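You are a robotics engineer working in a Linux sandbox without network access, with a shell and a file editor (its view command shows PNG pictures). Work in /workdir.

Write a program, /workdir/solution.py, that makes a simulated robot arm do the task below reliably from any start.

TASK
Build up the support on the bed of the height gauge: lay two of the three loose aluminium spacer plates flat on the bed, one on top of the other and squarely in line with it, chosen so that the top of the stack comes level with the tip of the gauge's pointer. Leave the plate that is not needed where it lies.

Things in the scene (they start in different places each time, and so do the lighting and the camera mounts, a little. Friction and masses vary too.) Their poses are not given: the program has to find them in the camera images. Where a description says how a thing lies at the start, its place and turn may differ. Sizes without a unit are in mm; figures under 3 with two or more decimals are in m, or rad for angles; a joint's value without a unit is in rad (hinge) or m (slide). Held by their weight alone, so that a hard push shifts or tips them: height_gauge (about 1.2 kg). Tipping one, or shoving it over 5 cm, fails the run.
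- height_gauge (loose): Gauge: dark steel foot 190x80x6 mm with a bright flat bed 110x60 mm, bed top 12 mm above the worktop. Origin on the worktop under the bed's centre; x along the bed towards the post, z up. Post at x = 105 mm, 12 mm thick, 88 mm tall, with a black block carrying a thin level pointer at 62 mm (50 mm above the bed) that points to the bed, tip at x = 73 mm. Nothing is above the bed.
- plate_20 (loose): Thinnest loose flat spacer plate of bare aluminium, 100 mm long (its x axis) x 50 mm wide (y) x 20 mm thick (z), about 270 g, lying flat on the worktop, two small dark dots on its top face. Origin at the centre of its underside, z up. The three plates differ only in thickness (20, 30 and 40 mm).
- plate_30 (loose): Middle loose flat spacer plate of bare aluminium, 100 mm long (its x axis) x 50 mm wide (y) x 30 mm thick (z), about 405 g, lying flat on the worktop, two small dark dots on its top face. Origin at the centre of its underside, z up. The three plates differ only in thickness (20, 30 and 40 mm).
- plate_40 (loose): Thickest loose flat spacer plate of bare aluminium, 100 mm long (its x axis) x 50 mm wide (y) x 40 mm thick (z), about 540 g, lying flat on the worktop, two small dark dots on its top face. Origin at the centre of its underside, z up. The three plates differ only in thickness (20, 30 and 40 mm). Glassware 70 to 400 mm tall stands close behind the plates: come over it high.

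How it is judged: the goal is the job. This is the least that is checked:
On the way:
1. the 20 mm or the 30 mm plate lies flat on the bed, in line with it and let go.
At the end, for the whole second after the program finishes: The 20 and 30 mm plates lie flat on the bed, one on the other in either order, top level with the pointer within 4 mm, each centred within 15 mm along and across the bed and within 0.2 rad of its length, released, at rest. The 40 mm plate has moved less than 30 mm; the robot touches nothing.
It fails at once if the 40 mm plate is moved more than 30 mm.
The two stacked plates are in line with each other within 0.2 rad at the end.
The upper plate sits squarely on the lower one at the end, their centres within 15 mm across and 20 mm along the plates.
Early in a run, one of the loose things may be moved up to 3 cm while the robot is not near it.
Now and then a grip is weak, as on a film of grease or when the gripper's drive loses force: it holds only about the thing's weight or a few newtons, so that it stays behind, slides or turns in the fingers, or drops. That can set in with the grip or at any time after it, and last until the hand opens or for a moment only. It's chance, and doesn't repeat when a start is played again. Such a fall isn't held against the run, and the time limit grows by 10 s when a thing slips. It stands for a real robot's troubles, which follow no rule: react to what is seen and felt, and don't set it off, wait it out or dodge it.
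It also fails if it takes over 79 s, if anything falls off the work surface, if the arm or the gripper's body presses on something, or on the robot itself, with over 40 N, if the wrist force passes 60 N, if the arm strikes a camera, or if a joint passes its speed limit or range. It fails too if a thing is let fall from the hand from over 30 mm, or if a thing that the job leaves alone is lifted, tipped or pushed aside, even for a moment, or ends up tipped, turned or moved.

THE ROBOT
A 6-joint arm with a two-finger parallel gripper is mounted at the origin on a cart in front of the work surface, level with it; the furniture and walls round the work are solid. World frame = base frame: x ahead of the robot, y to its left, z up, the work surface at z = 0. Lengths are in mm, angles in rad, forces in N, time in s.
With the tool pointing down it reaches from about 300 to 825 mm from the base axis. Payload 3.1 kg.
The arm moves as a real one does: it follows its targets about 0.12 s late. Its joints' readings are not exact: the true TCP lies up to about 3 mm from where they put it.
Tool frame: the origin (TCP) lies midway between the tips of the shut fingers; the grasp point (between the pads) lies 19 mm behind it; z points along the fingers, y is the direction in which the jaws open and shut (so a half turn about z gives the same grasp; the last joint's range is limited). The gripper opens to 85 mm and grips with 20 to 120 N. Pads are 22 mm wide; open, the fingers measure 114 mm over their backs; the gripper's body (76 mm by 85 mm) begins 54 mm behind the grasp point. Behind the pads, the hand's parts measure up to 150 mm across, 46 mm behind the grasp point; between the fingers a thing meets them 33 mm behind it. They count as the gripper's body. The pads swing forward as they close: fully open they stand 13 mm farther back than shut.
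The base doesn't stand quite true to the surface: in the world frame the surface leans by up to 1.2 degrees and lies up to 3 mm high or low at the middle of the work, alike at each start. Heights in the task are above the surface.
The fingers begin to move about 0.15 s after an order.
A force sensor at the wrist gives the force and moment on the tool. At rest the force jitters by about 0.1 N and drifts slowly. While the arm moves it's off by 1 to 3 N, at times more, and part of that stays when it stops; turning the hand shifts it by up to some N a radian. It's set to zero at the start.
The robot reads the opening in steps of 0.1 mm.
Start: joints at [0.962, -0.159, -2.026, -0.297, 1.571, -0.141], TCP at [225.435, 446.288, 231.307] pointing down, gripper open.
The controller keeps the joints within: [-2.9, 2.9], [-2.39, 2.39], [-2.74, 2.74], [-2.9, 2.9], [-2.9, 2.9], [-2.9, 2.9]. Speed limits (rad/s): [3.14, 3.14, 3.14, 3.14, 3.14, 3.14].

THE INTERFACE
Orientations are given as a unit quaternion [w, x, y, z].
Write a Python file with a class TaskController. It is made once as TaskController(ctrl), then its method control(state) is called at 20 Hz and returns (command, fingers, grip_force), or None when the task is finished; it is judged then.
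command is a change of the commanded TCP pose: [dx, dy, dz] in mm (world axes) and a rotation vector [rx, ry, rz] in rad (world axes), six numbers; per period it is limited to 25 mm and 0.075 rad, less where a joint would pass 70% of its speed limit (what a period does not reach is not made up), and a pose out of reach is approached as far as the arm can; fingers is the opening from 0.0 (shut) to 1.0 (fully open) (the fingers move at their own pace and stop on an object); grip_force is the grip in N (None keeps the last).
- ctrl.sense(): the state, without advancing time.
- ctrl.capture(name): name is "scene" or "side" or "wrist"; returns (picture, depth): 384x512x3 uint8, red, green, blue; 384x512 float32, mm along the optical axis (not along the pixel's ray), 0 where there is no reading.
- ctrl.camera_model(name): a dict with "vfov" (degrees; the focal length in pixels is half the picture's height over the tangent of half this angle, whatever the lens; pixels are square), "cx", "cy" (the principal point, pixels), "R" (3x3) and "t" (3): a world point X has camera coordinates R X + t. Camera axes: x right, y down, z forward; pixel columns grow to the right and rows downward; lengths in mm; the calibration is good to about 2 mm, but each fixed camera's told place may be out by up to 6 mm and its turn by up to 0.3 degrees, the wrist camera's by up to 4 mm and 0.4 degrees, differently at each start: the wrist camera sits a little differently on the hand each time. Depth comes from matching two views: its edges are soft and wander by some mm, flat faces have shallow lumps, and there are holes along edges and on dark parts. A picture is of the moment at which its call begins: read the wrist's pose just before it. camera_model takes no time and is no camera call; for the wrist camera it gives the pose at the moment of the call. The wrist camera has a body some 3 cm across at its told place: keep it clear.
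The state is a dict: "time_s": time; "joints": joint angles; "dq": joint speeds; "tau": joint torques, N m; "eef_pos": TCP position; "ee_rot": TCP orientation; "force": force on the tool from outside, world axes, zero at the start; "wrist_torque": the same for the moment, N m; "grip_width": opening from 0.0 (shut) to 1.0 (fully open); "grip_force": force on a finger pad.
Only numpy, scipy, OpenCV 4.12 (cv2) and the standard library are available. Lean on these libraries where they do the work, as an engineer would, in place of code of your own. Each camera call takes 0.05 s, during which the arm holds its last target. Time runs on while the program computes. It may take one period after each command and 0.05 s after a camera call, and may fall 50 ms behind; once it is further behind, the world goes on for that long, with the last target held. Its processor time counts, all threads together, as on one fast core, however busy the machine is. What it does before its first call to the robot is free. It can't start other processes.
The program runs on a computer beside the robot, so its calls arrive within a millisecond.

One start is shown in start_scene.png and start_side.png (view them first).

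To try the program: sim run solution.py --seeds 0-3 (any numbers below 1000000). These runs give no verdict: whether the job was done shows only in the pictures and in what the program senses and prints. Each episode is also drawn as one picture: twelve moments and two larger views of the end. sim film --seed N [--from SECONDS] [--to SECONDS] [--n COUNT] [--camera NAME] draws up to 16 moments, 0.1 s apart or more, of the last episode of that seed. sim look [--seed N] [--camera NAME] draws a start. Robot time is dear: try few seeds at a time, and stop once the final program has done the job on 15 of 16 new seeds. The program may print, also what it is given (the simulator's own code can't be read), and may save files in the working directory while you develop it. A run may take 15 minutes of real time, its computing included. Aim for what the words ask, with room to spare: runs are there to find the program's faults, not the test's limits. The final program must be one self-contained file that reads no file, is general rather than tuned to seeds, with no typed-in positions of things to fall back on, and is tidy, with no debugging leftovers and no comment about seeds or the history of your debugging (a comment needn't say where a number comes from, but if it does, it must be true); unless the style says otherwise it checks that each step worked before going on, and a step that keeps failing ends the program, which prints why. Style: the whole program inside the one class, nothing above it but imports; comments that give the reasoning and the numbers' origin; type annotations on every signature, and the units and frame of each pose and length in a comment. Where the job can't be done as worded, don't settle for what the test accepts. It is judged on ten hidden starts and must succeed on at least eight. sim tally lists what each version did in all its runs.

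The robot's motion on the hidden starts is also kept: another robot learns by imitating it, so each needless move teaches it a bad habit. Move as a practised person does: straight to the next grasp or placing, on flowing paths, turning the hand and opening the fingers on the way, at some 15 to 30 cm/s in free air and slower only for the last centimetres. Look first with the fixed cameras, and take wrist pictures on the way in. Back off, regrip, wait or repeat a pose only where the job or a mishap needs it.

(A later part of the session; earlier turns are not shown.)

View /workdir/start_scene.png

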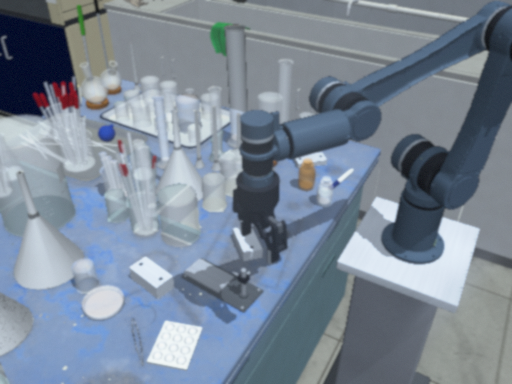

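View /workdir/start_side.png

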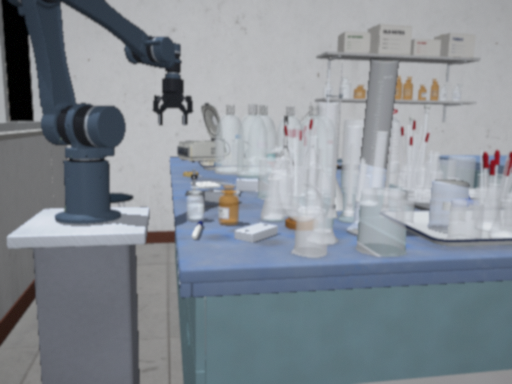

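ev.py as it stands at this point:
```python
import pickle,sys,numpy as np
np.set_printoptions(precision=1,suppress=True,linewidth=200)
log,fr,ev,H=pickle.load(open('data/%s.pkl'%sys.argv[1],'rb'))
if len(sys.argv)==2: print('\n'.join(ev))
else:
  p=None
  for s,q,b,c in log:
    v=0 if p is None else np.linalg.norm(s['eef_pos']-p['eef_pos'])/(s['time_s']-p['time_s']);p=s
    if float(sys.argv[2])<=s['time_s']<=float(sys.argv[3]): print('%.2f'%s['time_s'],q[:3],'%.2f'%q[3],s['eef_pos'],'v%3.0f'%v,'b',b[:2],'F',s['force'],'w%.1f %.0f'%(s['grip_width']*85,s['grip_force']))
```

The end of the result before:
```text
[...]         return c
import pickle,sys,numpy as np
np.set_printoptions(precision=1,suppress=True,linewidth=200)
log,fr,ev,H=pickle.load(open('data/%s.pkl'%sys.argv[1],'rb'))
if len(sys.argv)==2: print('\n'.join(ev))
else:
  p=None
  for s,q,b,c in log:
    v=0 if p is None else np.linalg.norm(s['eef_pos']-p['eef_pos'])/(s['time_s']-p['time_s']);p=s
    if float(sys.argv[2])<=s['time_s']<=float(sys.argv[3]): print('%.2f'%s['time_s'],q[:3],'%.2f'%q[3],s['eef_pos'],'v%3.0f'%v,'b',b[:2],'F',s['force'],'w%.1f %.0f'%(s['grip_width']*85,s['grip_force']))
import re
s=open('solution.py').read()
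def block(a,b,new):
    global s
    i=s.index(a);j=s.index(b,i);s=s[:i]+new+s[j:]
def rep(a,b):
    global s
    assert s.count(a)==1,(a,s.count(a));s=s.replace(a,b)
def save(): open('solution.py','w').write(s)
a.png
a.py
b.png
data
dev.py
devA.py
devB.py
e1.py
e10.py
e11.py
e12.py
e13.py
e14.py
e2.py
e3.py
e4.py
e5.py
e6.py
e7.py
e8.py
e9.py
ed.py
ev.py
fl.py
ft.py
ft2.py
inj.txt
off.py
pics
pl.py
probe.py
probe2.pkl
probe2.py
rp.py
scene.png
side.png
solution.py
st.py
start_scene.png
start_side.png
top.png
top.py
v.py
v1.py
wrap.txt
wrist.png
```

```bash
cd /workdir && sed -n 292,600p solution.py
```

```bash
cd /workdir && sed -n 600,892p solution.py
```

```bash
cd /workdir && cat solution.py wrap.txt > dev.py; sim run dev.py --seeds 114
```

```text
            raise self.Mishap(f"the other plate is out of line with the bed, so the {self._name(key)} is put aside")
        if not self._seated(key, support):
            raise self.Mishap(f"the {self._name(key)} does not lie squarely on the {self._name(support)}")

    def _free_place(self) -> np.ndarray:
        """The nearest place that a plate was taken from and that is still clear (frame, world, mm)."""
        def cost(home: np.ndarray) -> tuple[bool, float]:
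            taken = np.mean(self.things[self._footprint(home, self.ASIDE, 5.0)] > 4.0) > 0.02
            return bool(taken), float(np.linalg.norm(home[:2, 3] - self.pose[:2]))

        return min(self.homes.values(), key=cost)

    def _let_go(self) -> Steps:
        """Open the fingers until they are off the plate."""
        self.opening = self.RELEASE
        for _ in range(30):
            yield self._send(self.pose)
            if self._width() > 54.0:
                return
        raise self.Mishap("the fingers do not open")

    def _withdraw(self, key: int, last: bool) -> Steps:
        """Draw the fingers up off a plate just laid, and look at it."""
        top = self.faces[key].frame[2, 3]  # world z, mm
        goal = self.pose.copy()
        goal[2] = top + 60.0  # hand pose, world; from there the whole plate is in view
        # After the first plate the rise flows on into the next flight; after the last it ends.
        while self.pose[2] < (goal[2] - 1.0 if last else top - 8.0):
            yield self._fly(goal)
        if last:
            yield from self._halt(self.LAG)
        self._look(key)
        if key in self.faces and not self.faces[key].exact:  # not found lying level where it was let go
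            self.fallen[key] = self.faces.pop(key).frame[:3, 3]

    def _nudge(self, goal: np.ndarray) -> Steps:
        """Lift the load just clear and shift it over a nearby hand pose (world), passing under the pointer."""
        lift = 6.0 + self.HALF[self.load][0] * np.linalg.norm((goal - self.pose)[4:])  # mm; more if it lies aslant
        up, over = self.pose.copy(), goal.copy()
        up[2] = over[2] = max(self.pose[2], goal[2]) + lift
        for pose in (up, over):
            while self._gap(pose) > 1.0 or self.pose[2] < pose[2] - 1.0:
                yield self._fly(pose, column=np.inf)
                self._check_grip()

    def _approach(self, key: int) -> Generator[Command, None, Optional[np.ndarray]]:
        """Bring the open fingers round a plate, or the load down onto a support.

        Pictures are taken on the way in and a last one just above the goal, as things may
        have been moved and the load may have slid in the fingers. Returns the goal as last
        seen (hand pose, world), or None if the way onto the gauge turns out to be blocked.
        """
        laying = self.load is not None
        self.grip = None
        goal = self._goal(key)
        if laying and self._gap(goal) < 60.0:  # it already lies on its support, only out of line
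            yield from self._nudge(goal)
        # The last picture leaves room to stop before the fingertips are level with a plate's top.
        last_height = 50.0 if laying else key + 28.0  # mm above the goal
        # The first is taken when the thing is well in view and not yet hidden under the load.
        next_gap = min(0.6 * self._gap(goal), 130.0 if laying else 240.0)  # mm
        last_picture, last_look, blind = self.state["time_s"], False, 0
        deadline = self.state["time_s"] + 15.0  # about three times the longest flight
        while self.state["time_s"] < deadline:
            gap, sure = self._gap(goal), self.faces[key].exact
            around = gap < self.COLUMN and self.pose[2] - goal[2] < 6.0  # still there from a failed grip
            ready = sure and (laying or around or abs(self._width() - self.opening) < 4.0)
            sinking = ready and gap < self.COLUMN
            waited = self.state["time_s"] - last_picture
            if sinking:
                picture = not last_look and self.pose[2] - goal[2] < last_height
            elif sure:
                picture = waited > 0.35 and 25.0 < gap < next_gap
            else:  # a rough place may be the wrong one, so watch the whole way
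                picture = waited > (0.35 if gap < 240.0 else 0.6)
            hover = 0.0 if ready else 40.0 if sure else 90.0  # mm above the goal; higher gives a wider view
            # Go down at a quarter of the pace in a tight place or with a load that hangs oddly.
            gently = self.room < 6.0 or laying and self.askew
            yield self._fly(goal, hover=hover, picture=picture, press=laying, pace=1.2 if gently else 4.5)
            self._check_grip()

            if sinking:
                left = self.state["eef_pos"][2] - goal[2]  # mm still to go, by the arm's reading
                touched = self._touched(creeping=laying and left < 4.0)
                if laying and (touched and left < 22.0 or left < -6.0):
                    return goal  # a plate can slide down some 20 mm in the fingers and still be held
                if touched:
                    yield from self._back_off()
                    if not laying:
                        raise self.Mishap(f"the hand met something beside the {self._name(key)}")
                    picture, sinking = True, False
                elif not laying and last_look and self.pose[2] - goal[2] < 6.0 and self._gap(goal) < 1.0:
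                    return goal
            if picture:
                self._look(key)
                next_gap, last_picture, last_look = 0.4 * gap, self.state["time_s"], sinking
                if laying and key != self.ASIDE and self._blocked():
                    self.velocity[2] = max(self.velocity[2], 0.0)
                    return None
                yield from self._find(key)
                blind += not self.faces[key].exact and gap < self.COLUMN
                if blind > 3:
                    self._forget(key)
                    raise self.Mishap(f"the {self._name(key)} cannot be made out from above")
                goal = self._goal(key, settled=sinking)
                if sinking and self._gap(goal) > self.COLUMN:  # it has been moved: sink no farther
                    self.velocity[2], last_look = 0.0, False
                    goal = self._goal(key)
        raise self.Mishap(f"the hand does not get to the {self._name(key)}")

    def _touched(self, creeping: bool) -> bool:
        """Whether the force on the sinking hand has just jumped."""
        push = self.forces[-1] - np.median(self.forces, axis=0)  # world axes
        # The sensor is off by some N in motion, and more sideways when a picture checks the
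        # arm, but by far less at a creep. A load that hangs askew is let turn flat in the fingers.
        limit = 2.5 if creeping else 8.0
        if self.load is not None and self.askew:
            limit = 18.0
        return bool(push[2] > limit or np.hypot(*push[:2]) > 16.0)

    def _check_grip(self) -> None:
        """Notice a lost plate by the fingers shutting on nothing."""
        if self.load is not None and self._width() < self.SHUT:
            key, self.load = self.load, None
            self.fallen[key] = self.state["eef_pos"].copy()
            self.opening = self.RELEASE
            if self.velocity[2] < 0.0:  # do not bring the shut fingers down on it
                self._stop_sinking(5.0)
            raise self.Mishap(f"the {self._name(key)} slipped out of the fingers")

    def _stop_sinking(self, relief: float) -> None:
        """Take back what the commands have run ahead of the arm, and `relief` mm more, so that it does not press."""
        self.pose[2] = self.state["eef_pos"][2] + relief
        self.velocity[2] = 0.0

    def _back_off(self) -> Steps:
        """Rise 30 mm from an unexpected touch."""
        self._stop_sinking(2.0)
        goal = self.pose + [0.0, 0.0, 30.0, 0.0, 0.0, 0.0]
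        while self.pose[2] < goal[2] - 1.0:
            yield self._fly(goal)

    def _name(self, key: int) -> str:
        return {self.BED: "gauge's bed", self.ASIDE: "bench"}.get(key, f"{key} mm plate")

    # ------------------------------------------------------------------ choosing the hand's pose

    def _goal(self, key: int, settled: bool = False) -> np.ndarray:
        """Hand pose (world) to grip a plate or, with a load, to lay it on a support.

        Of the ways to do it, take the one with least turning that keeps the hand and its
        camera clear of the neighbours. Once `settled` the way chosen is only kept up to date.
        """
        face = self.faces[key]
        # The cost of a way is counted in points. Its parts are weighed against each other
        # by judgement: 10 mm off centre is about as bad as a radian of extra turning.
        if self.load is not None:
            grips = [self.Grip(self._shift(0.0, 0.0, self.load) @ np.linalg.inv(self.held), self.RELEASE, 0.0)]
        elif settled:
            grips = [self.grip]
        else:
            grips = self.grips[key]
        onward = self.faces.get(self._support()) if self.load is None else None
        tops = self._neighbours(key)
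        # A rough yaw may be half a radian out; the last joint must have room for that.
        ends = self._ends(face.frame, self.pose[3], 2.7 if face.exact else 2.2)

        best_cost, best = np.inf, None
        for end in ends:
            effort = self._effort(self.pose[3], end)
            if settled:
                effort = 1e3 * abs(end[3] - self.pose[3])
            elif onward is not None:
                effort += min(self._effort(end[3], then) for then in self._ends(onward.frame, end[3], 2.7))
            frame = self._to_frame(end)
            for grip in grips:
                cost = effort + grip.cost - (4.0 if grip is self.grip else 0.0)  # do not dither
                if cost >= best_cost:
                    continue
                room = self._clearance(frame @ grip.hand, grip.opening, tops) if face.exact else np.inf
                # 14 mm of clearance is ample; less than 4 mm is within the errors.
                cost += 1.5 * max(14.0 - room, 0.0) + 10.0 * max(4.0 - room, 0.0)
                if cost < best_cost:
                    best_cost, best = cost, (self._to_pose(frame @ grip.hand, end[3]), grip, room)
        goal, self.grip, self.room = best
        if self.load is None:
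            self.opening = self.grip.opening
        return goal

    def _grips(self, key: int) -> list[Grip]:
        """The ways to grip a plate across its width, the best first."""
        # With the TCP 4 mm above the plate's underside the fingertips, which stand 3 mm back
        # at this width, clear the bench by 7 mm: more than the camera's 4 mm error. Opened to
        # 80 mm they have 15 mm of play a side; the arm strays up to 7 mm as it comes in.
        # The other grips are for a plate that lies close to other things or askew; their
        # shifts along, across and higher are in mm in the plate's face frame.
        grips = [self.Grip(self._shift(along, across, 4.0 - key + higher), opening,
                           0.7 * abs(along) + 1.5 * higher + cost)
                 for along in (0.0, -10.0, 10.0, -20.0, 20.0, -30.0, 30.0)
                 for higher in (0.0, 6.0)
                 for opening, across, cost in ((80.0, 0.0, 0.0), (72.0, 0.0, 4.0),
                                               (72.0, -3.0, 10.0), (72.0, 3.0, 10.0))]
        return sorted(grips, key=lambda grip: grip.cost)

    def _ends(self, face: np.ndarray, near_yaw: float, limit: float) -> list[np.ndarray]:
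        """A face frame's poses (world) from either end that wind the last joint less than `limit` rad."""
        poses = []
        for end in (np.eye(4), self.HALF_TURN):
            pose = self._to_pose(face @ end, near_yaw)
            if abs(self._wind(pose)) > np.pi:
                pose[3] += 2 * np.pi * np.sign(self._wind(pose))
            if abs(self._wind(pose)) < limit:  # the joint stops at 2.9
                poses.append(pose)
        return poses

    def _effort(self, yaw: float, pose: np.ndarray) -> float:
        """Points for turning from a yaw to a pose (world); a well wound wrist must later be unwound."""
        return 8.0 * (abs(pose[3] - yaw) + max(abs(self._wind(pose)) - 1.6, 0.0))

    def _neighbours(self, key: int) -> np.ndarray:
        """Tops of the map cells (world, mm) within the hand's span of a thing, without the thing itself."""
        face = self.faces[key].frame
        near = np.linalg.norm(self.cells - face[:2, 3], axis=-1) < 140.0
        tops = np.c_[self.cells[near], self.things[near] + self._level(self.bench, self.cells[near])]
        local = self._into(face, tops)
        beyond = (np.abs(local[:, :2]) - self.HALF[key]).max(axis=1)
        # Its soft edges leave a skirt of false points, lower than itself and up to 16 mm wide.
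        itself = (beyond < 8.0) & (local[:, 2] < 16.0) | (beyond < 16.0) & (local[:, 2] < -2.0)
        return tops[~itself & ((beyond < 35.0) | (self.things[near] > 0.0))]  # only the pads get near the bench

    def _parts(self, opening: float) -> np.ndarray:
        """The hand as boxes open to the top: rows of x, y, half x, half y, underside.

        Hand frame, mm; from the robot's description and the wrist camera's view of the hand.
        """
        pad = opening / 2 + 7.25
        return np.array([[0.0, pad, 12.0, 7.25, 5.0], [0.0, -pad, 12.0, 7.25, 5.0],  # pads
                         [0.0, 0.0, 17.0, opening / 2 + 32.0, 52.0],  # finger links
                         [0.0, 0.0, 17.0, opening / 10 + 61.0, 72.0],  # knuckles
                         [0.0, 0.0, 42.0, 44.0, 73.0],  # body and wrist
                         [76.0, 15.0, 17.0, 17.0, 125.0]])  # camera

    def _clearance(self, hand: np.ndarray, opening: float, tops: np.ndarray) -> float:
        """Least gap (mm, negative if they overlap) from a hand frame's parts to world points."""
        parts, local = self._parts(opening), self._into(hand, tops)[:, None]
        beside = (np.abs(local[..., :2] - parts[:, :2]) - parts[:, 2:4]).max(axis=-1)
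        below = 1.6 * (parts[:, 4] - local[..., 2])  # heights are better known than outlines
        return float(np.maximum(beside, below).min(initial=np.inf))

    def _wind(self, pose: np.ndarray) -> float:
        """The last joint's angle at a pose. The start pose shows the wrist 70 mm off the arm's plane."""
        return float(np.arctan2(pose[1], pose[0]) - np.arcsin(70.0 / np.hypot(*pose[:2])) - pose[3])

    # ------------------------------------------------------------------ motion

    def _gap(self, goal: np.ndarray) -> float:
        """Way left to a pose, in mm, counting travel over the bench or turning, not height."""
        rest = goal - self.pose
        return float(max(np.hypot(*rest[:2]), self.LEVER * np.linalg.norm(rest[3:])))

    def _floor(self, poses: np.ndarray) -> np.ndarray:
        """Lowest world z (mm) of the TCP that keeps hand and load clear, for each of some poses."""
        parts = self._parts(max(self._width(), self.opening))
        grid = np.stack(np.meshgrid(np.linspace(-1, 1, 5), np.linspace(-1, 1, 7)), -1).reshape(-1, 2)
        under = [np.c_[part[:2] + grid * part[2:4], np.full(len(grid), part[4])] for part in parts]
        if self.load is not None:
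            base = np.c_[grid * self.HALF[self.load], np.full(len(grid), -self.load)]
            under.append(self._out_of(self.held, base))
        turns = (Rotation.from_rotvec(np.c_[poses[:, 4:], np.zeros(len(poses))])
                 * Rotation.from_euler("z", poses[:, 3])).as_matrix()
        reach = np.einsum("nij,kj->nki", turns, np.vstack(under))  # from the TCP, world axes
        places = reach[..., :2] + poses[:, None, :2]
        row, column, _ = self._cell(places)
        needed = self.padded[row, column] + self._level(self.bench, places) - reach[..., 2]
        return needed.max(axis=1) + self.HEADROOM

    def _fly(self, goal: np.ndarray, hover: float = 0.0, arch: float = 80.0,
             picture: bool = False, press: bool = False, pace: float = 4.5, column: float = COLUMN) -> Command:
        """One period of flight towards a hand pose (world).

        Seen from above the way is straight. The hand rises over what the map shows on it,
        at least `arch` mm above a far goal, and comes in on a parabola with an upright last
        20 mm. It sinks at `pace` mm/s for each mm left. It stays `hover` mm above the goal,
        or with `press` creeps on below it. A picture stops the target for a period; half of
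        that is made up before it and half after. Within `column` mm the map is not heeded.
        """
        step = self.PERIOD + self.owed + (self.PERIOD / 2 if picture else 0.0)
        self.owed = self.PERIOD / 2 if picture else 0.0
        rest, gap = goal - self.pose, self._gap(goal)
        rest[2] = 0.0
        above = self.pose[2] - goal[2]
        speed = min(self.SPEED, self._braking(gap, step))
        wanted_z = goal[2] + hover
        if gap > column or hover > 0.0:
            ahead = np.linspace(0.0, 1.0, int(gap / 10.0) + 2)
            floor = self._floor(self.pose + ahead[:, None] * rest)
            wanted_z = max(wanted_z, floor.max(), goal[2] + min(arch, 20.0 + 7.0 * np.sqrt(gap)))
            # Come to no place sooner than the hand can have climbed over it. The last
            # 6 mm of headroom are not waited for.
            short = floor - 6.0 - self.pose[2]
            if short.max() > 0.0:
                run = np.maximum(ahead[short > 0.0] * gap - 10.0, 0.0)
                speed = min(speed, (run / (short[short > 0.0] / 180.0 + 0.1)).min())
        elif press:
            wanted_z -= 12.0

        wanted = rest / max(gap, 1e-6) * speed
        climb = wanted_z - self.pose[2]
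        wanted[2] = np.sign(climb) * min(self.SPEED, self._braking(abs(climb), step))
```

```text
        wanted[2] = np.sign(climb) * min(self.SPEED, self._braking(abs(climb), step))
        if climb < 0.0:
            landing = (self.CREEP if press else 35.0) + pace * max(above, 0.0)
            parabola = speed * (above - 20.0) / (2 * gap) if gap > 3.0 else np.inf
            wanted[2] = -min(-wanted[2], landing, max(parabola, self.CREEP))
        wanted *= min(1.0, 1.1 * self.SPEED / max(np.linalg.norm(wanted[:3]), 1e-6))
        self._accelerate(wanted, step)
        return self._send(self.pose + self.velocity * step)

    def _braking(self, distance: float, step: float) -> float:
        """Speed (mm/s) from which a gentle stop takes `distance` mm, in periods of `step` s."""
        brake = 0.75 * self.ACCEL
        return min(np.sqrt((brake * step / 2) ** 2 + 2 * brake * distance) - brake * step / 2, distance / step)

    def _accelerate(self, wanted: np.ndarray, step: float) -> None:
        """Bring the velocity (pose per second) towards the wanted one for `step` s."""
        change = wanted - self.velocity
        most = self.ACCEL * step
        level = max(np.hypot(*change[:2]), self.LEVER * np.linalg.norm(change[3:]), most)
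        change[[0, 1, 3, 4, 5]] *= most / level
        change[2] = np.clip(change[2], -most, most)
        self.velocity += change

    def _halt(self, rest: float = 0.0) -> Steps:
        """Brake, and stand until `rest` s have passed since the call."""
        until = self.state["time_s"] + rest
        while np.abs(self.velocity).max() > 1e-6 or self.state["time_s"] < until:
            self._accelerate(np.zeros(6), self.PERIOD)
            yield self._send(self.pose + self.velocity * self.PERIOD)

    def _send(self, pose: np.ndarray) -> Command:
        """The command that takes the arm to a hand pose (world), within one period's limits."""
        self.pose = pose
        change = pose - self.sent
        # The controller drops what exceeds 25 mm, 0.075 rad or 0.11 rad on a joint; here
        # it is kept for the next period.
        winding = abs(self._wind(self.sent + change) - self._wind(self.sent))
        change /= max(1.0, np.linalg.norm(change[:3]) / 23.0, np.linalg.norm(change[3:]) / 0.073, winding / 0.1)
        turn = self._to_frame(self.sent + change)[:3, :3] @ self._to_frame(self.sent)[:3, :3].T
        self.sent = self.sent + change
        command = [*change[:3], *Rotation.from_matrix(turn).as_rotvec()]
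        return command, self.opening / self.STROKE, self.GRIP

    def _width(self) -> float:
        """The fingers' opening, mm."""
        return self.state["grip_width"] * self.STROKE

    def _hand(self) -> np.ndarray:
        """The hand frame as the arm reads it (world, mm)."""
        frame = self._shift(*self.state["eef_pos"])
        frame[:3, :3] = Rotation.from_quat(self.state["ee_rot"], scalar_first=True).as_matrix() * [1, -1, -1]
        return frame

    # ------------------------------------------------------------------ looking

    def _look_round(self, views: list[View]) -> None:
        """Get rough places from fixed cameras' pictures for whatever is not yet known."""
        found = {key: self._search(views, key, key) for key in self.THINGS
                 if key not in self.faces and key != self.load and key not in self.fallen}
        # These cameras may take one plate for two thicknesses: the best match claims it.
        for key in sorted(found, key=lambda k: -found[k].score if found[k] else 0.0):
            face = found[key]
            if face is not None and any(np.linalg.norm((other.frame - face.frame)[:2, 3]) < 50.0
                                        for other in self.faces.values()):
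                face = self._search(views, key, key)
            if face is not None:
                self.faces[key] = face

    def _look(self, target: Optional[int] = None) -> None:
        """Take a wrist picture and bring the load, the things and the map up to date."""
        view = self._view("wrist")
        self.bench = view.bench
        self._update_map(view)
        if self.load is not None:
            self._measure_load(view)
        if self.BED in self.faces and self.faces[self.BED].exact:
            self._follow_gauge(view)
        for key in sorted(self.THINGS, key=lambda k: k != target):
            if key != self.load and key not in self.fallen and not self._covered(key):
                self._track(view, key)
        for key in list(self.fallen):
            self._find_fallen(view, key)

    def _follow_gauge(self, view: View) -> None:
        """Keep track of the gauge, even while a plate hides its bed, by the steps of bed, foot and bench."""
        bed = self.faces[self.BED].frame
        points = view.points[view.solid][::2]
        places, heights = self._into(bed, points)[:, :2], points[:, 2] - self._level(view.bench, points)
        low = (np.abs(places) < (175.0, 80.0)).all(axis=1) & (heights < self.BED + 3.0)
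        # One point for each 5 mm square (bed's face frame, mm), so that a count is an area.
        chosen = np.unique(np.rint(places[low] / self.CELL) @ (1000.0, 1.0), return_index=True)[1]
        places, heights = places[low][chosen].astype(np.float32), heights[low][chosen].astype(np.float32)

        def best_of(moves: Any) -> tuple[np.ndarray, float]:
            """Of some moves (x, y, yaw in the bed's face frame), the one that leaves fewest points unexplained."""
            moves = np.array(moves, np.float32)
            dx, dy = places[:, 0] - moves[:, :1], places[:, 1] - moves[:, 1:2]
            cos, sin = np.cos(moves[:, 2:]), np.sin(moves[:, 2:])
            x, y = cos * dx + sin * dy, np.abs(cos * dy - sin * dx)
            on_foot = (np.abs(x - self.FOOT_X) < self.HALF[self.FOOT][0]) & (y < self.HALF[self.FOOT][1])
            on_bed = (np.abs(x) < self.HALF[self.BED][0]) & (y < self.HALF[self.BED][1])
            expected = np.where(on_bed, np.float32(self.BED), on_foot * np.float32(self.FOOT))
            # Of equal matches, the least moved.
            misses = (np.abs(heights - expected) > 3.0).sum(axis=1)
            misses = misses + 0.2 * np.hypot(*moves[:, :2].T) + np.minimum(50.0 * np.abs(moves[:, 2]), 30.0)
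            return moves[misses.argmin()], float(misses.min())

        # Coarse, over the 30 mm that a thing may be moved and with the post at either end; then fine.
        coarse, fine = np.linspace(-32.0, 32.0, 9), np.linspace(-4.0, 4.0, 5)
        move = best_of(list(product(coarse, coarse, (-0.1, 0.0, 0.1, np.pi))))[0]
        move, misses = best_of(move + np.array(list(product(fine, fine, (-0.035, 0.0, 0.035)))))
        slight = np.hypot(*move[:2]) < 4.0 and abs(move[2]) < 0.05
        if slight or best_of([(0.0, 0.0, 0.0)])[1] - misses < 12.0:  # within the noise of the edges
            return
        self.faces[self.BED].frame = bed @ self._to_frame(np.array([*move[:2], 0.0, move[2], 0.0, 0.0]))

    def _covered(self, key: int) -> bool:
        """Whether a plate is known to lie on this thing and hide it."""
        if key not in self.faces:
            return False
        offsets = [self._into(self.faces[key].frame, face.frame[:3, 3]) for face in self.faces.values()]
        return any(abs(x) < 60.0 and abs(y) < 35.0 and z > 10.0 for x, y, z in offsets)

    def _view(self, camera: str) -> View:
        """Take a picture, blank out the robot and find the bench top in it."""
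        self.state = self.ctrl.sense()
        model = self.ctrl.camera_model(camera)
        colour, depth = self.ctrl.capture(camera)
        wrist = camera == "wrist"
        depth = cv2.medianBlur(depth, 3)  # also fills the single-pixel holes
        focal = depth.shape[0] / 2 / np.tan(np.radians(model["vfov"]) / 2)
        lens = np.array([[focal, 0.0, model["cx"]], [0.0, focal, model["cy"]], [0.0, 0.0, 1.0]])
        lens = lens @ np.c_[model["R"], model["t"]]
        back = np.linalg.inv(np.vstack([lens, [0.0, 0.0, 0.0, 1.0]]))
        coarse = depth[::2, ::2]
        rows, columns = 2 * np.indices(coarse.shape, np.float32)
        points = cv2.transform(cv2.merge([columns * coarse, rows * coarse, coarse]), back[:3])

        hand = self._hand()
        x, y, z = cv2.split(cv2.transform(points, np.linalg.inv(hand)[:3]))  # hand frame, mm
        if wrist:  # the hand's parts with some mm to spare
            robot = (z > -3.0) & (np.abs(x) < np.where(z > 60.0, 46.0, 24.0)) & (np.abs(y) < 80.0)
            if self.load is not None:  # with room for the plate to have slid or turned
                robot |= ((np.abs(x - self.held[0, 3]) < 60.0) & (np.abs(y) < 32.0)
                          & (z > self.held[2, 3] - self.load - 6.0))
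        else:  # the hand, and the arm above the line from the base to it
            reach = np.hypot(*hand[:2, 3])
            along = (points[..., 0] * hand[0, 3] + points[..., 1] * hand[1, 3]) / reach
            across = (points[..., 1] * hand[0, 3] - points[..., 0] * hand[1, 3]) / reach
            robot = (z > -15.0) & (along < reach + 110.0) & (np.abs(across) < 170.0)
        robot = cv2.dilate((robot & (coarse > 0)).astype(np.uint8), np.ones((5, 5), np.uint8))
        outside = np.where(cv2.resize(robot, depth.shape[::-1], interpolation=cv2.INTER_NEAREST), 0, depth)

        # A soft edge gives points in mid-air; they show as a steep jump in depth.
        square = np.ones((3, 3), np.uint8)
        jump = cv2.morphologyEx(outside, cv2.MORPH_GRADIENT, square)[::2, ::2]
        solid = (outside[::2, ::2] > 0) & (jump < (0.035 if wrist else 0.025) * coarse)
        row, column, on_map = self._cell(points[..., :2])
        solid &= on_map
        bench = self._fit_bench(points[solid][::7], 2.0 if wrist else 5.0)
        peaks = np.zeros(self.SHAPE, np.float32)
        height = (points[..., 2] - self._level(bench, points)).astype(np.float32)
        raised = solid & (height > (4.0 if wrist else 12.0))  # above each camera's noise
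        np.maximum.at(peaks, (row[raised], column[raised]), height[raised])
        grey = cv2.cvtColor(colour, cv2.COLOR_RGB2GRAY)
        return self.View(wrist, lens, back[:3, 3], grey, depth, outside, points, solid, bench, peaks)

    def _fit_bench(self, points: np.ndarray, noise: float) -> np.ndarray:
        """The bench plane (see View.bench) among world points whose heights scatter by `noise` mm."""
        # A lean of 1.2 degrees and the cameras' errors keep the bench within 20 mm of z = 0.
        points = points[np.abs(points[:, 2]) < 20.0].astype(float)
        if len(points) < 200:
            return self.bench
        terms, plane = np.c_[points[:, :2], np.ones(len(points))], self.bench.copy()
        plane[2] += np.percentile(points[:, 2] - terms @ plane, 30)  # things only ever add height
        for band in (4.0, 2.0, 1.0, 1.0) if not self.bench.any() else (1.2, 1.0, 1.0):
            close = np.abs(points[:, 2] - terms @ plane) < band * noise
            plane = np.linalg.lstsq(terms[close], points[close, 2], rcond=None)[0]
        return plane

    def _pixels(self, view: View, points: np.ndarray, image: np.ndarray) -> tuple[np.ndarray, np.ndarray]:
        """An image's values (0 out of view) at world points (mm), and the points' own depths."""
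        u, v, w = cv2.split(cv2.transform(points.reshape(points.shape[0], -1, 3).astype(np.float32), view.lens))
        w = np.maximum(w, 1.0)
        values = cv2.remap(image, u / w, v / w, cv2.INTER_NEAREST, borderMode=cv2.BORDER_CONSTANT)
        return values.reshape(points.shape[:-1]), w.reshape(points.shape[:-1])

    def _hits(self, view: View, points: np.ndarray, depth: np.ndarray) -> np.ndarray:
        """Where the lines of sight through world points meet a surface (world, mm; NaN if unknown)."""
        measured, own = self._pixels(view, points, depth)
        return view.eye + (points - view.eye) * np.where(measured > 0, measured / own, np.nan)[..., None]

    def _update_map(self, view: View) -> None:
        """Lower each cell as far as the camera sees through it, and raise it to what is seen in it."""
        nearest = cv2.erode(view.outside, np.ones((3, 3), np.uint8))
        noise = 3.0 if view.wrist else 12.0  # mm of depth
        cut = self._around(view.eye, 350.0 if view.wrist else 2000.0)
        cells, things, hidden = self.cells[cut], self.things[cut], self.hidden[cut]
        ground = self._level(view.bench, cells)

        def free(height: Any) -> np.ndarray:
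            measured, own = self._pixels(view, np.dstack([cells, ground + height]), nearest)
            return measured > own + noise

        # A thing seen before may overhang, so it is only cleared from its top downwards.
        clearing = free(things)
        for level in (85.0, 65.0, 47.0, 35.0, 25.0, 16.0, 8.0):
            through = free(level)
            clearing &= through | (things <= level)
            left = level if level > 8.0 else 0.0
            np.minimum(things, left, out=things, where=clearing)
            np.minimum(hidden, left, out=hidden, where=through)
        # The fixed cameras smear low things by a finger's width; those are left to `hidden`.
        np.maximum(self.things, view.peaks * (view.wrist | (view.peaks > 55.0)), out=self.things)
        self.heights = np.maximum(self.things, self.hidden)
        # 12 mm to spare sideways; this also closes the gaps between the hand's sample points.
        self.padded = cv2.dilate(self.heights, np.ones((5, 5), np.uint8))

    def _stencils(self, key: int) -> tuple[np.ndarray, np.ndarray, np.ndarray, np.ndarray]:
        """Yaws 15 degrees apart, and for each the weights of the map cells about a thing's centre.

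        The weights pick out its top face, a rim 12 mm wide round that, and the gauge's
        foot. The outline fit takes up the 7.5 degrees that may be left.
        """
        size = 28 if key == self.BED else 14
        grid = (np.indices((2 * size + 1,) * 2).reshape(2, -1).T - size) * self.CELL
        yaws = np.arange(24 if key == self.BED else 12) * np.pi / 12
        x = grid @ [np.cos(yaws), np.sin(yaws)]
        y = grid @ [-np.sin(yaws), np.cos(yaws)]
        beyond = np.maximum(np.abs(x) - self.HALF[key][0], np.abs(y) - self.HALF[key][1])
        length, width = self.HALF[self.FOOT]
        foot = (beyond > 2.0) & (np.abs(x - self.FOOT_X) < length) & (np.abs(y) < width)
        masks = np.clip(-beyond / self.CELL, 0.0, 1.0), (beyond > 3.0) & (beyond < 15.0), foot
        return yaws, *((mask / mask.sum(axis=0)).astype(np.float32) for mask in masks)

    def _search(self, views: list[View], key: int, height: float,
                near: Optional[np.ndarray] = None) -> Optional[Face]:
        """Find a level face of a thing's size at a height (mm), to some mm and degrees.

        Each map cell is looked at at that height. A surface there speaks for the face,
        seeing through it speaks against, and being hidden says nothing, so a thing that is
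        partly hidden is still found. `near` (world xy, mm) confines the search.
        """
        cut = self._around(views[0].eye, 380.0 if views[0].wrist else 2000.0)
        cells = self.cells[cut]
        surface, empty, dark = np.zeros((3, *cells.shape[:2]), np.float32)
        for view in views:
            points = np.dstack([cells, self._level(view.bench, cells) + height])
            hits = self._hits(view, points, view.outside)
            off = np.nan_to_num(hits[..., 2] - self._level(view.bench, hits) - height, nan=1e3)
            band = 3.0 if view.wrist else 4.0  # about half of what the faces' heights differ by
            # A wall passes through every height below its top, but is no face.
            wall = cv2.dilate(view.peaks[cut], np.ones((3, 3), np.uint8)) > height + 16.0
            match = np.clip(2.0 - np.abs(off) / band, 0.0, 1.0)
            surface = np.maximum(surface, match * ~wall)
            empty = np.maximum(empty, np.where(off < 0.0, 1.0 - match, match * wall))
            low = np.abs(off) < 16.0
            if key == self.BED and low.any():
                grey = self._pixels(view, points - [0.0, 0.0, 6.0], view.grey)[0]
                dark += low * np.clip(5.0 * (0.9 - grey / np.median(grey[low])), -0.5, 1.0) / len(views)
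        surface[self.heights[cut] < height - 6.0] = 0.0  # the wrist camera has seen through it
        for other, face in self.faces.items():  # a plate on the bed is as high as a thicker one
            level = self._height(face.frame)
            certain = face.exact or abs(level - other) > 8.0  # measured, or laid there by the hand
            if other != key and (not views[0].wrist or certain and abs(level - height) < 6.0):
                surface[self._footprint(face.frame, other, 8.0)[cut]] = 0.0

        # Possible centres: within reach, with a fair patch of surface about them.
        reach = np.linalg.norm(cells, axis=-1)
        likely = cv2.blur(surface, (9, 9)) * ((reach > 280.0) & (reach < 825.0))
        away = np.zeros_like(reach) if near is None else np.linalg.norm(cells - near, axis=-1)
        likely[away > 55.0] = 0.0  # things are moved by 30 mm at most
        for other, place in () if views[0].wrist else self.decoys:
            if other == key:
                likely[np.linalg.norm(cells - place, axis=-1) < 40.0] = 0.0
        if key == self.BED:  # the bed is too low to stand out by depth alone
            likely *= cv2.blur(np.maximum(dark, 0.0), (41, 41)) > 0.02
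        spots = np.nonzero(likely > max(0.3, np.partition(likely.ravel(), -900)[-900]))
        if not len(spots[0]):
            return None
        yaws, top, rim, foot = self.stencils[key]
        side = int(np.sqrt(len(top)))

        def patches(image: np.ndarray) -> np.ndarray:
            windows = sliding_window_view(np.pad(image.astype(np.float32), side // 2), (side, side))
            return windows[spots].reshape(-1, side * side)

        # The face must be there, and must end where it should.
        scores = 0.8 * patches(surface - empty) @ top + patches(0.2 * empty - 0.9 * surface) @ rim
        if key == self.BED:
            scores = np.minimum(0.6 * scores + 0.4 * patches(dark) @ (foot - 0.5 * top), scores + 0.2)
        scores -= 0.001 * away[spots][:, None]  # of equal matches, the least moved
        spot, turn = np.unravel_index(scores.argmax(), scores.shape)
```

```text
seed 114: ran (18.29 s, 0.14 s of it while the program computed)
  peaks (forces smoothed over 0.04 s; joint_speed as a share of its limit): {'wrist_N': 5.14, 'joint_speed': 0.56}
  printed:
      seated 30 12 True [-1.11, -0.94, 29.86, -0.0, 0.0, 0.0]
      seated 30 12 True [-1.11, -0.94, 29.86, -0.0, 0.0, 0.0]
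      seated 30 12 False [20.16, -3.2, 30.37, 0.05, 0.0, -0.0]
    8.2 s: the other plate is out of line with the bed, so the 20 mm plate is put aside
      seated 30 12 False [20.16, -3.2, 30.37, 0.05, 0.0, -0.0]
      seated 30 12 False [20.16, -3.2, 30.37, 0.05, 0.0, -0.0]
      seated 30 12 True [-0.99, -0.23, 29.64, -0.0, 0.0, 0.0]
      seated 30 12 True [-0.99, -0.23, 29.64, -0.0, 0.0, 0.0]
      seated 30 12 True [-1.1, 0.31, 30.0, 0.0, 0.0, -0.0]
      seated 30 12 True [-1.14, 0.58, 30.16, -0.0, 0.0, -0.0]
      seated 30 12 True [-0.99, -0.58, 30.16, -0.02, 0.0, -0.0]
      seated 20 30 True [1.62, 0.24, 19.72, -0.01, -0.0, -0.0]
    Done: the stack is in line with the bed and level with the pointer.
    log r8885246 [(30, 14, 0), (12, 16, 0), (20, 14, 0), (0, 17, 0), (30, 15, 0), (12, 9, 0), (20, 14, 0), (30, 26, 0)]
seed 114 drawn, picture: /workdir/pics/film_42_114.png
1 run
```

View /workdir/pics/film_42_114.png

```bash
cd /workdir && python ev.py r8885246 | cut -c1-260
```

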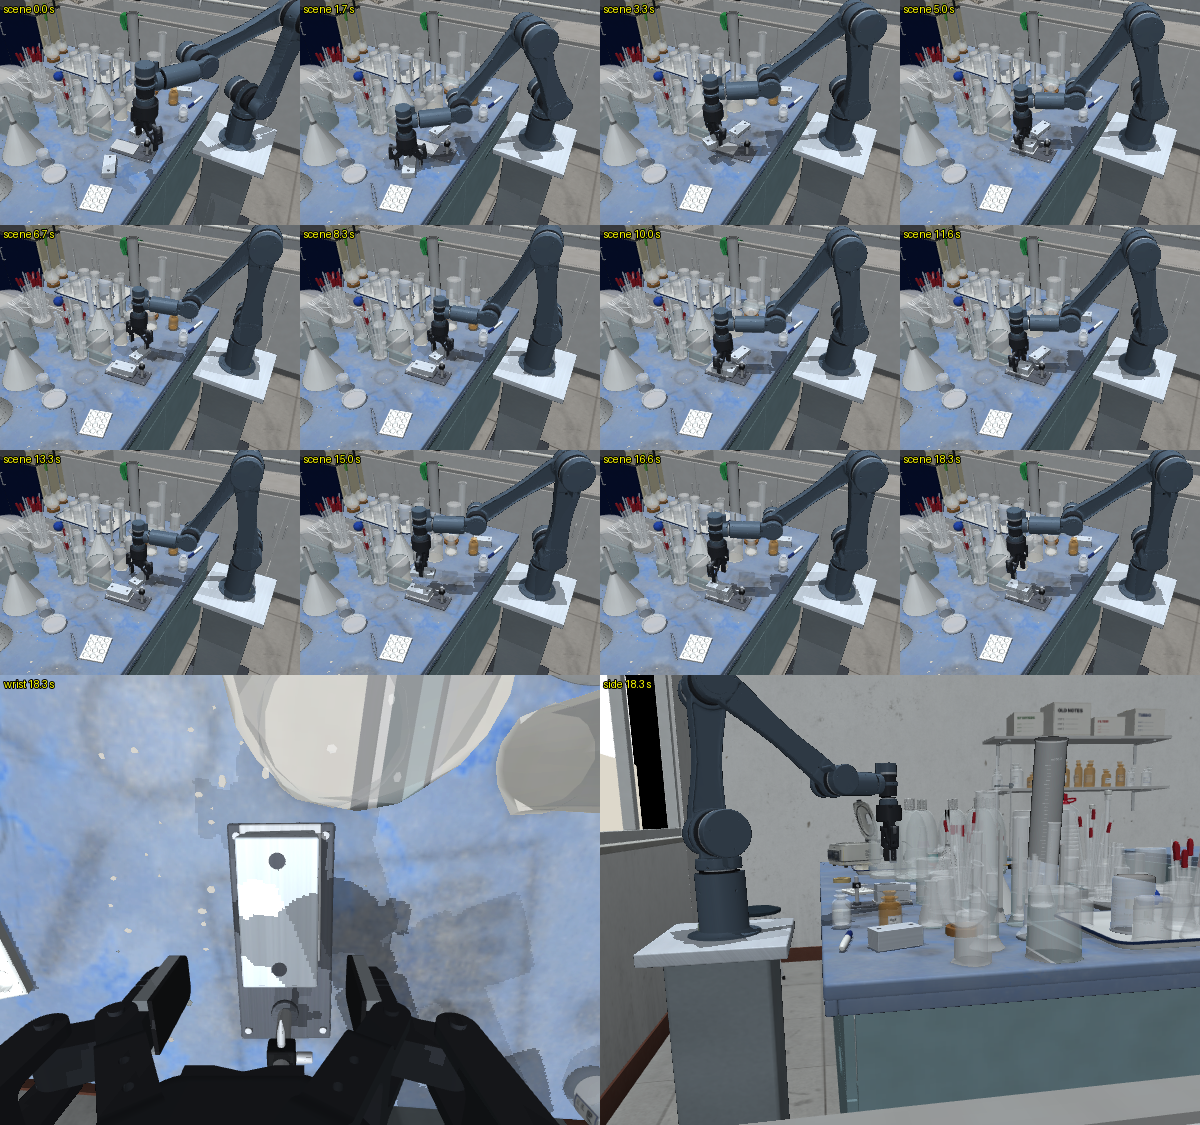

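```text
0.10 look(None) 459ms @[220. 445. 226.] 12E h12.0 [409.15, 304.25, -3.01] | 20E h20.1 [414.59, 169.46, 1.42] | 30E h30.0 [394.46, 433.59, 2.12]
     goal [394.23, 433.98, 7.43, 2.12, 0.01, 0.01] room 14.4 open 80 pen 0.0
0.72 look(30) 374ms @[279. 442. 186.] 12E h12.0 [408.72, 303.25, -3.02] | 20E h20.2 [414.59, 169.46, 1.42] | 30E h30.1 [394.83, 432.58, 2.12]
     goal [394.57, 432.94, 7.14, 2.12, 0.01, 0.01] room 14.6 open 80 pen 0.0
1.32 look(30) 42ms @[388. 429.  67.] 12E h12.0 [408.91, 301.52, -3.02] | 20E h20.3 [414.59, 169.46, 1.42] | 30E h30.0 [394.93, 430.79, 2.11]
     goal [394.64, 431.09, 6.36, 2.11, 0.01, 0.01] room 14.4 open 80 pen 0.0
     goal [410.99, 301.71, 17.8, 0.12, 0.01, 0.01] room 14.9 open 70 pen 0.0
3.57 look(12) 33ms @[403. 346.  94.] 12E h12.3 [407.11, 301.67, -3.03] | 20E h20.2 [414.59, 169.46, 1.42] held [-1.92, -0.22, 25.12, -0.01, -0.0, -0.0]
     goal [409.0, 302.05, 18.06, 0.12, 0.01, 0.01] room 16.1 open 70 pen 0.0
4.12 look(12) 47ms @[408. 307.  74.] 12E h12.1 [406.89, 300.82, -3.0] | 20E h20.0 [412.59, 166.08, 1.41] held [-2.2, -0.8, 25.12, -0.01, 0.0, -0.0]
     goal [408.95, 301.87, 18.05, 0.15, 0.01, 0.01] room 15.6 open 70 pen 0.0
5.32 look(30) 39ms @[408. 301.  23.] 12E h12.2 [406.89, 300.82, -3.0] | 20E h20.0 [412.43, 166.14, 1.43] | 30E h42.1 [408.1, 301.52, 0.14]
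     goal [412.33, 166.32, 3.45, 1.43, 0.01, 0.01] room 14.4 open 80 pen 0.0
6.02 look(20) 254ms @[410. 252.  83.] 12E h12.0 [406.89, 300.82, -3.0] | 20E h20.1 [412.3, 164.76, 1.42] | 30E h42.1 [409.0, 300.73, 0.15]
     goal [412.19, 164.94, 3.65, 1.42, 0.01, 0.01] room 14.5 open 80 pen 0.0
6.47 look(20) 52ms @[411. 191.  77.] 12E h11.8 [406.89, 300.82, -3.0] | 20E h20.0 [412.12, 165.04, 1.42] | 30E h42.0 [408.5, 300.01, 0.14]
     goal [411.97, 165.22, 3.78, 1.42, 0.01, 0.01] room 14.4 open 80 pen 0.0
6.67 look(20) 56ms @[414. 169.  60.] 12E h11.9 [429.24, 299.93, -3.04] | 20E h20.0 [412.03, 164.93, 1.42] | 30E h42.3 [409.1, 300.6, 0.15]
     goal [411.87, 165.1, 3.8, 1.42, 0.01, 0.01] room 14.4 open 80 pen 0.0
     goal [411.72, 164.0, 5.24, 1.41, 0.01, 0.01] room 16.6 open 70 pen 0.0
7.57 look(0) 35ms @[411. 165.   9.] 0E h0.2 [411.83, 165.14, 1.42] | 12E h12.1 [429.24, 299.93, -3.04] | 30E h42.4 [409.1, 300.6, 0.15] held [1.32, -0.72, 14.63, 0.0, -0.0, 0.0]
     goal [410.98, 163.96, 5.16, 1.42, 0.02, 0.01] room 16.7 open 70 pen 0.0
8.22 look(20) 38ms @[410. 165.   5.] 12E h12.1 [429.24, 299.93, -3.04] | 20E h20.0 [411.96, 166.68, 1.41] | 30E h42.4 [409.1, 300.6, 0.15]
     goal [408.83, 300.88, 17.53, 0.15, 0.01, 0.01] room 15.4 open 80 pen 0.0
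9.02 look(30) 125ms @[409. 211.  97.] 12E h11.8 [429.24, 299.93, -3.04] | 20E h20.0 [412.74, 166.95, 1.42] | 30E h42.1 [408.75, 300.16, 0.15]
     goal [408.53, 300.46, 17.42, 0.15, 0.01, 0.01] room 14.8 open 80 pen 0.0
9.47 look(30) 105ms @[408. 271.  90.] 12E h12.0 [433.21, 300.35, -3.04] | 20E h20.0 [412.68, 167.25, 1.41] | 30E h42.0 [409.32, 300.86, 0.15]
     goal [409.15, 301.16, 17.21, 0.15, 0.01, 0.01] room 14.7 open 80 pen 0.0
9.62 look(30) 91ms @[407. 288.  77.] 12E h12.0 [433.21, 300.35, -3.04] | 20E h20.0 [412.95, 167.81, 1.41] | 30E h42.0 [409.03, 301.11, 0.15]
     goal [408.87, 301.4, 17.15, 0.15, 0.01, 0.01] room 14.8 open 80 pen 0.0
     goal [434.43, 300.4, 18.44, 0.11, 0.01, 0.0] room 8.9 open 70 pen 0.0
10.82 look(12) 49ms @[429. 301.  25.] 12E h12.4 [431.88, 299.38, -3.0] | 20E h20.0 [412.55, 167.16, 1.42] held [-1.42, -0.71, 24.52, 0.01, 0.0, 0.0]
     goal [433.27, 300.19, 18.44, 0.13, 0.01, 0.01] room 9.2 open 70 pen 0.0
11.62 look(30) 32ms @[432. 299.  23.] 12E h12.4 [431.88, 299.38, -3.0] | 20E h20.0 [412.66, 167.14, 1.42] | 30E h42.0 [433.06, 299.36, 0.14]
     goal [412.56, 167.32, 3.26, 1.42, 0.01, 0.01] room 14.4 open 80 pen 0.0
12.32 look(20) 57ms @[429. 253.  86.] 12E h12.1 [431.88, 299.38, -3.0] | 20E h20.1 [413.13, 166.95, 1.42] | 30E h42.0 [433.3, 298.87, 0.13]
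     goal [413.01, 167.13, 3.56, 1.42, 0.01, 0.01] room 14.5 open 80 pen 0.0
12.77 look(20) 59ms @[420. 194.  81.] 12E h11.9 [431.88, 299.38, -3.0] | 20E h20.0 [412.49, 166.39, 1.41] | 30E h42.0 [433.01, 298.22, 0.13]
     goal [412.34, 166.57, 3.69, 1.41, 0.01, 0.01] room 14.3 open 80 pen 0.0
12.97 look(20) 46ms @[419. 172.  64.] 12E h12.0 [431.88, 299.38, -3.0] | 20E h20.0 [412.16, 166.68, 1.42] | 30E h42.0 [433.25, 298.84, 0.14]
     goal [411.99, 166.85, 3.78, 1.42, 0.01, 0.01] room 14.4 open 80 pen 0.0
     goal [433.28, 298.77, 49.16, 0.14, 0.01, 0.01] room 23.9 open 70 pen 0.0
14.62 look(30) 38ms @[419. 227. 125.] 12E h11.9 [431.88, 299.38, -3.0] | 30E h42.0 [433.33, 298.57, 0.14] held [0.42, -0.43, 13.79, 0.0, 0.0, 0.0]
     goal [432.95, 298.88, 49.32, 0.13, 0.01, 0.0] room 24.6 open 70 pen 0.0
15.17 look(30) 38ms @[427. 292.  99.] 12E h12.2 [431.88, 299.38, -3.0] | 30E h42.4 [433.03, 299.7, 0.12] held [-0.01, -0.33, 13.8, 0.01, 0.0, 0.0]
     goal [433.09, 299.97, 49.33, 0.11, 0.01, 0.0] room 25.5 open 70 pen 0.0
16.87 look(20) 54ms @[431. 299. 119.] 12E h12.3 [431.88, 299.38, -3.0] | 20E h62.1 [434.76, 299.9, 0.11] | 30E h42.4 [433.03, 299.7, 0.12]
```

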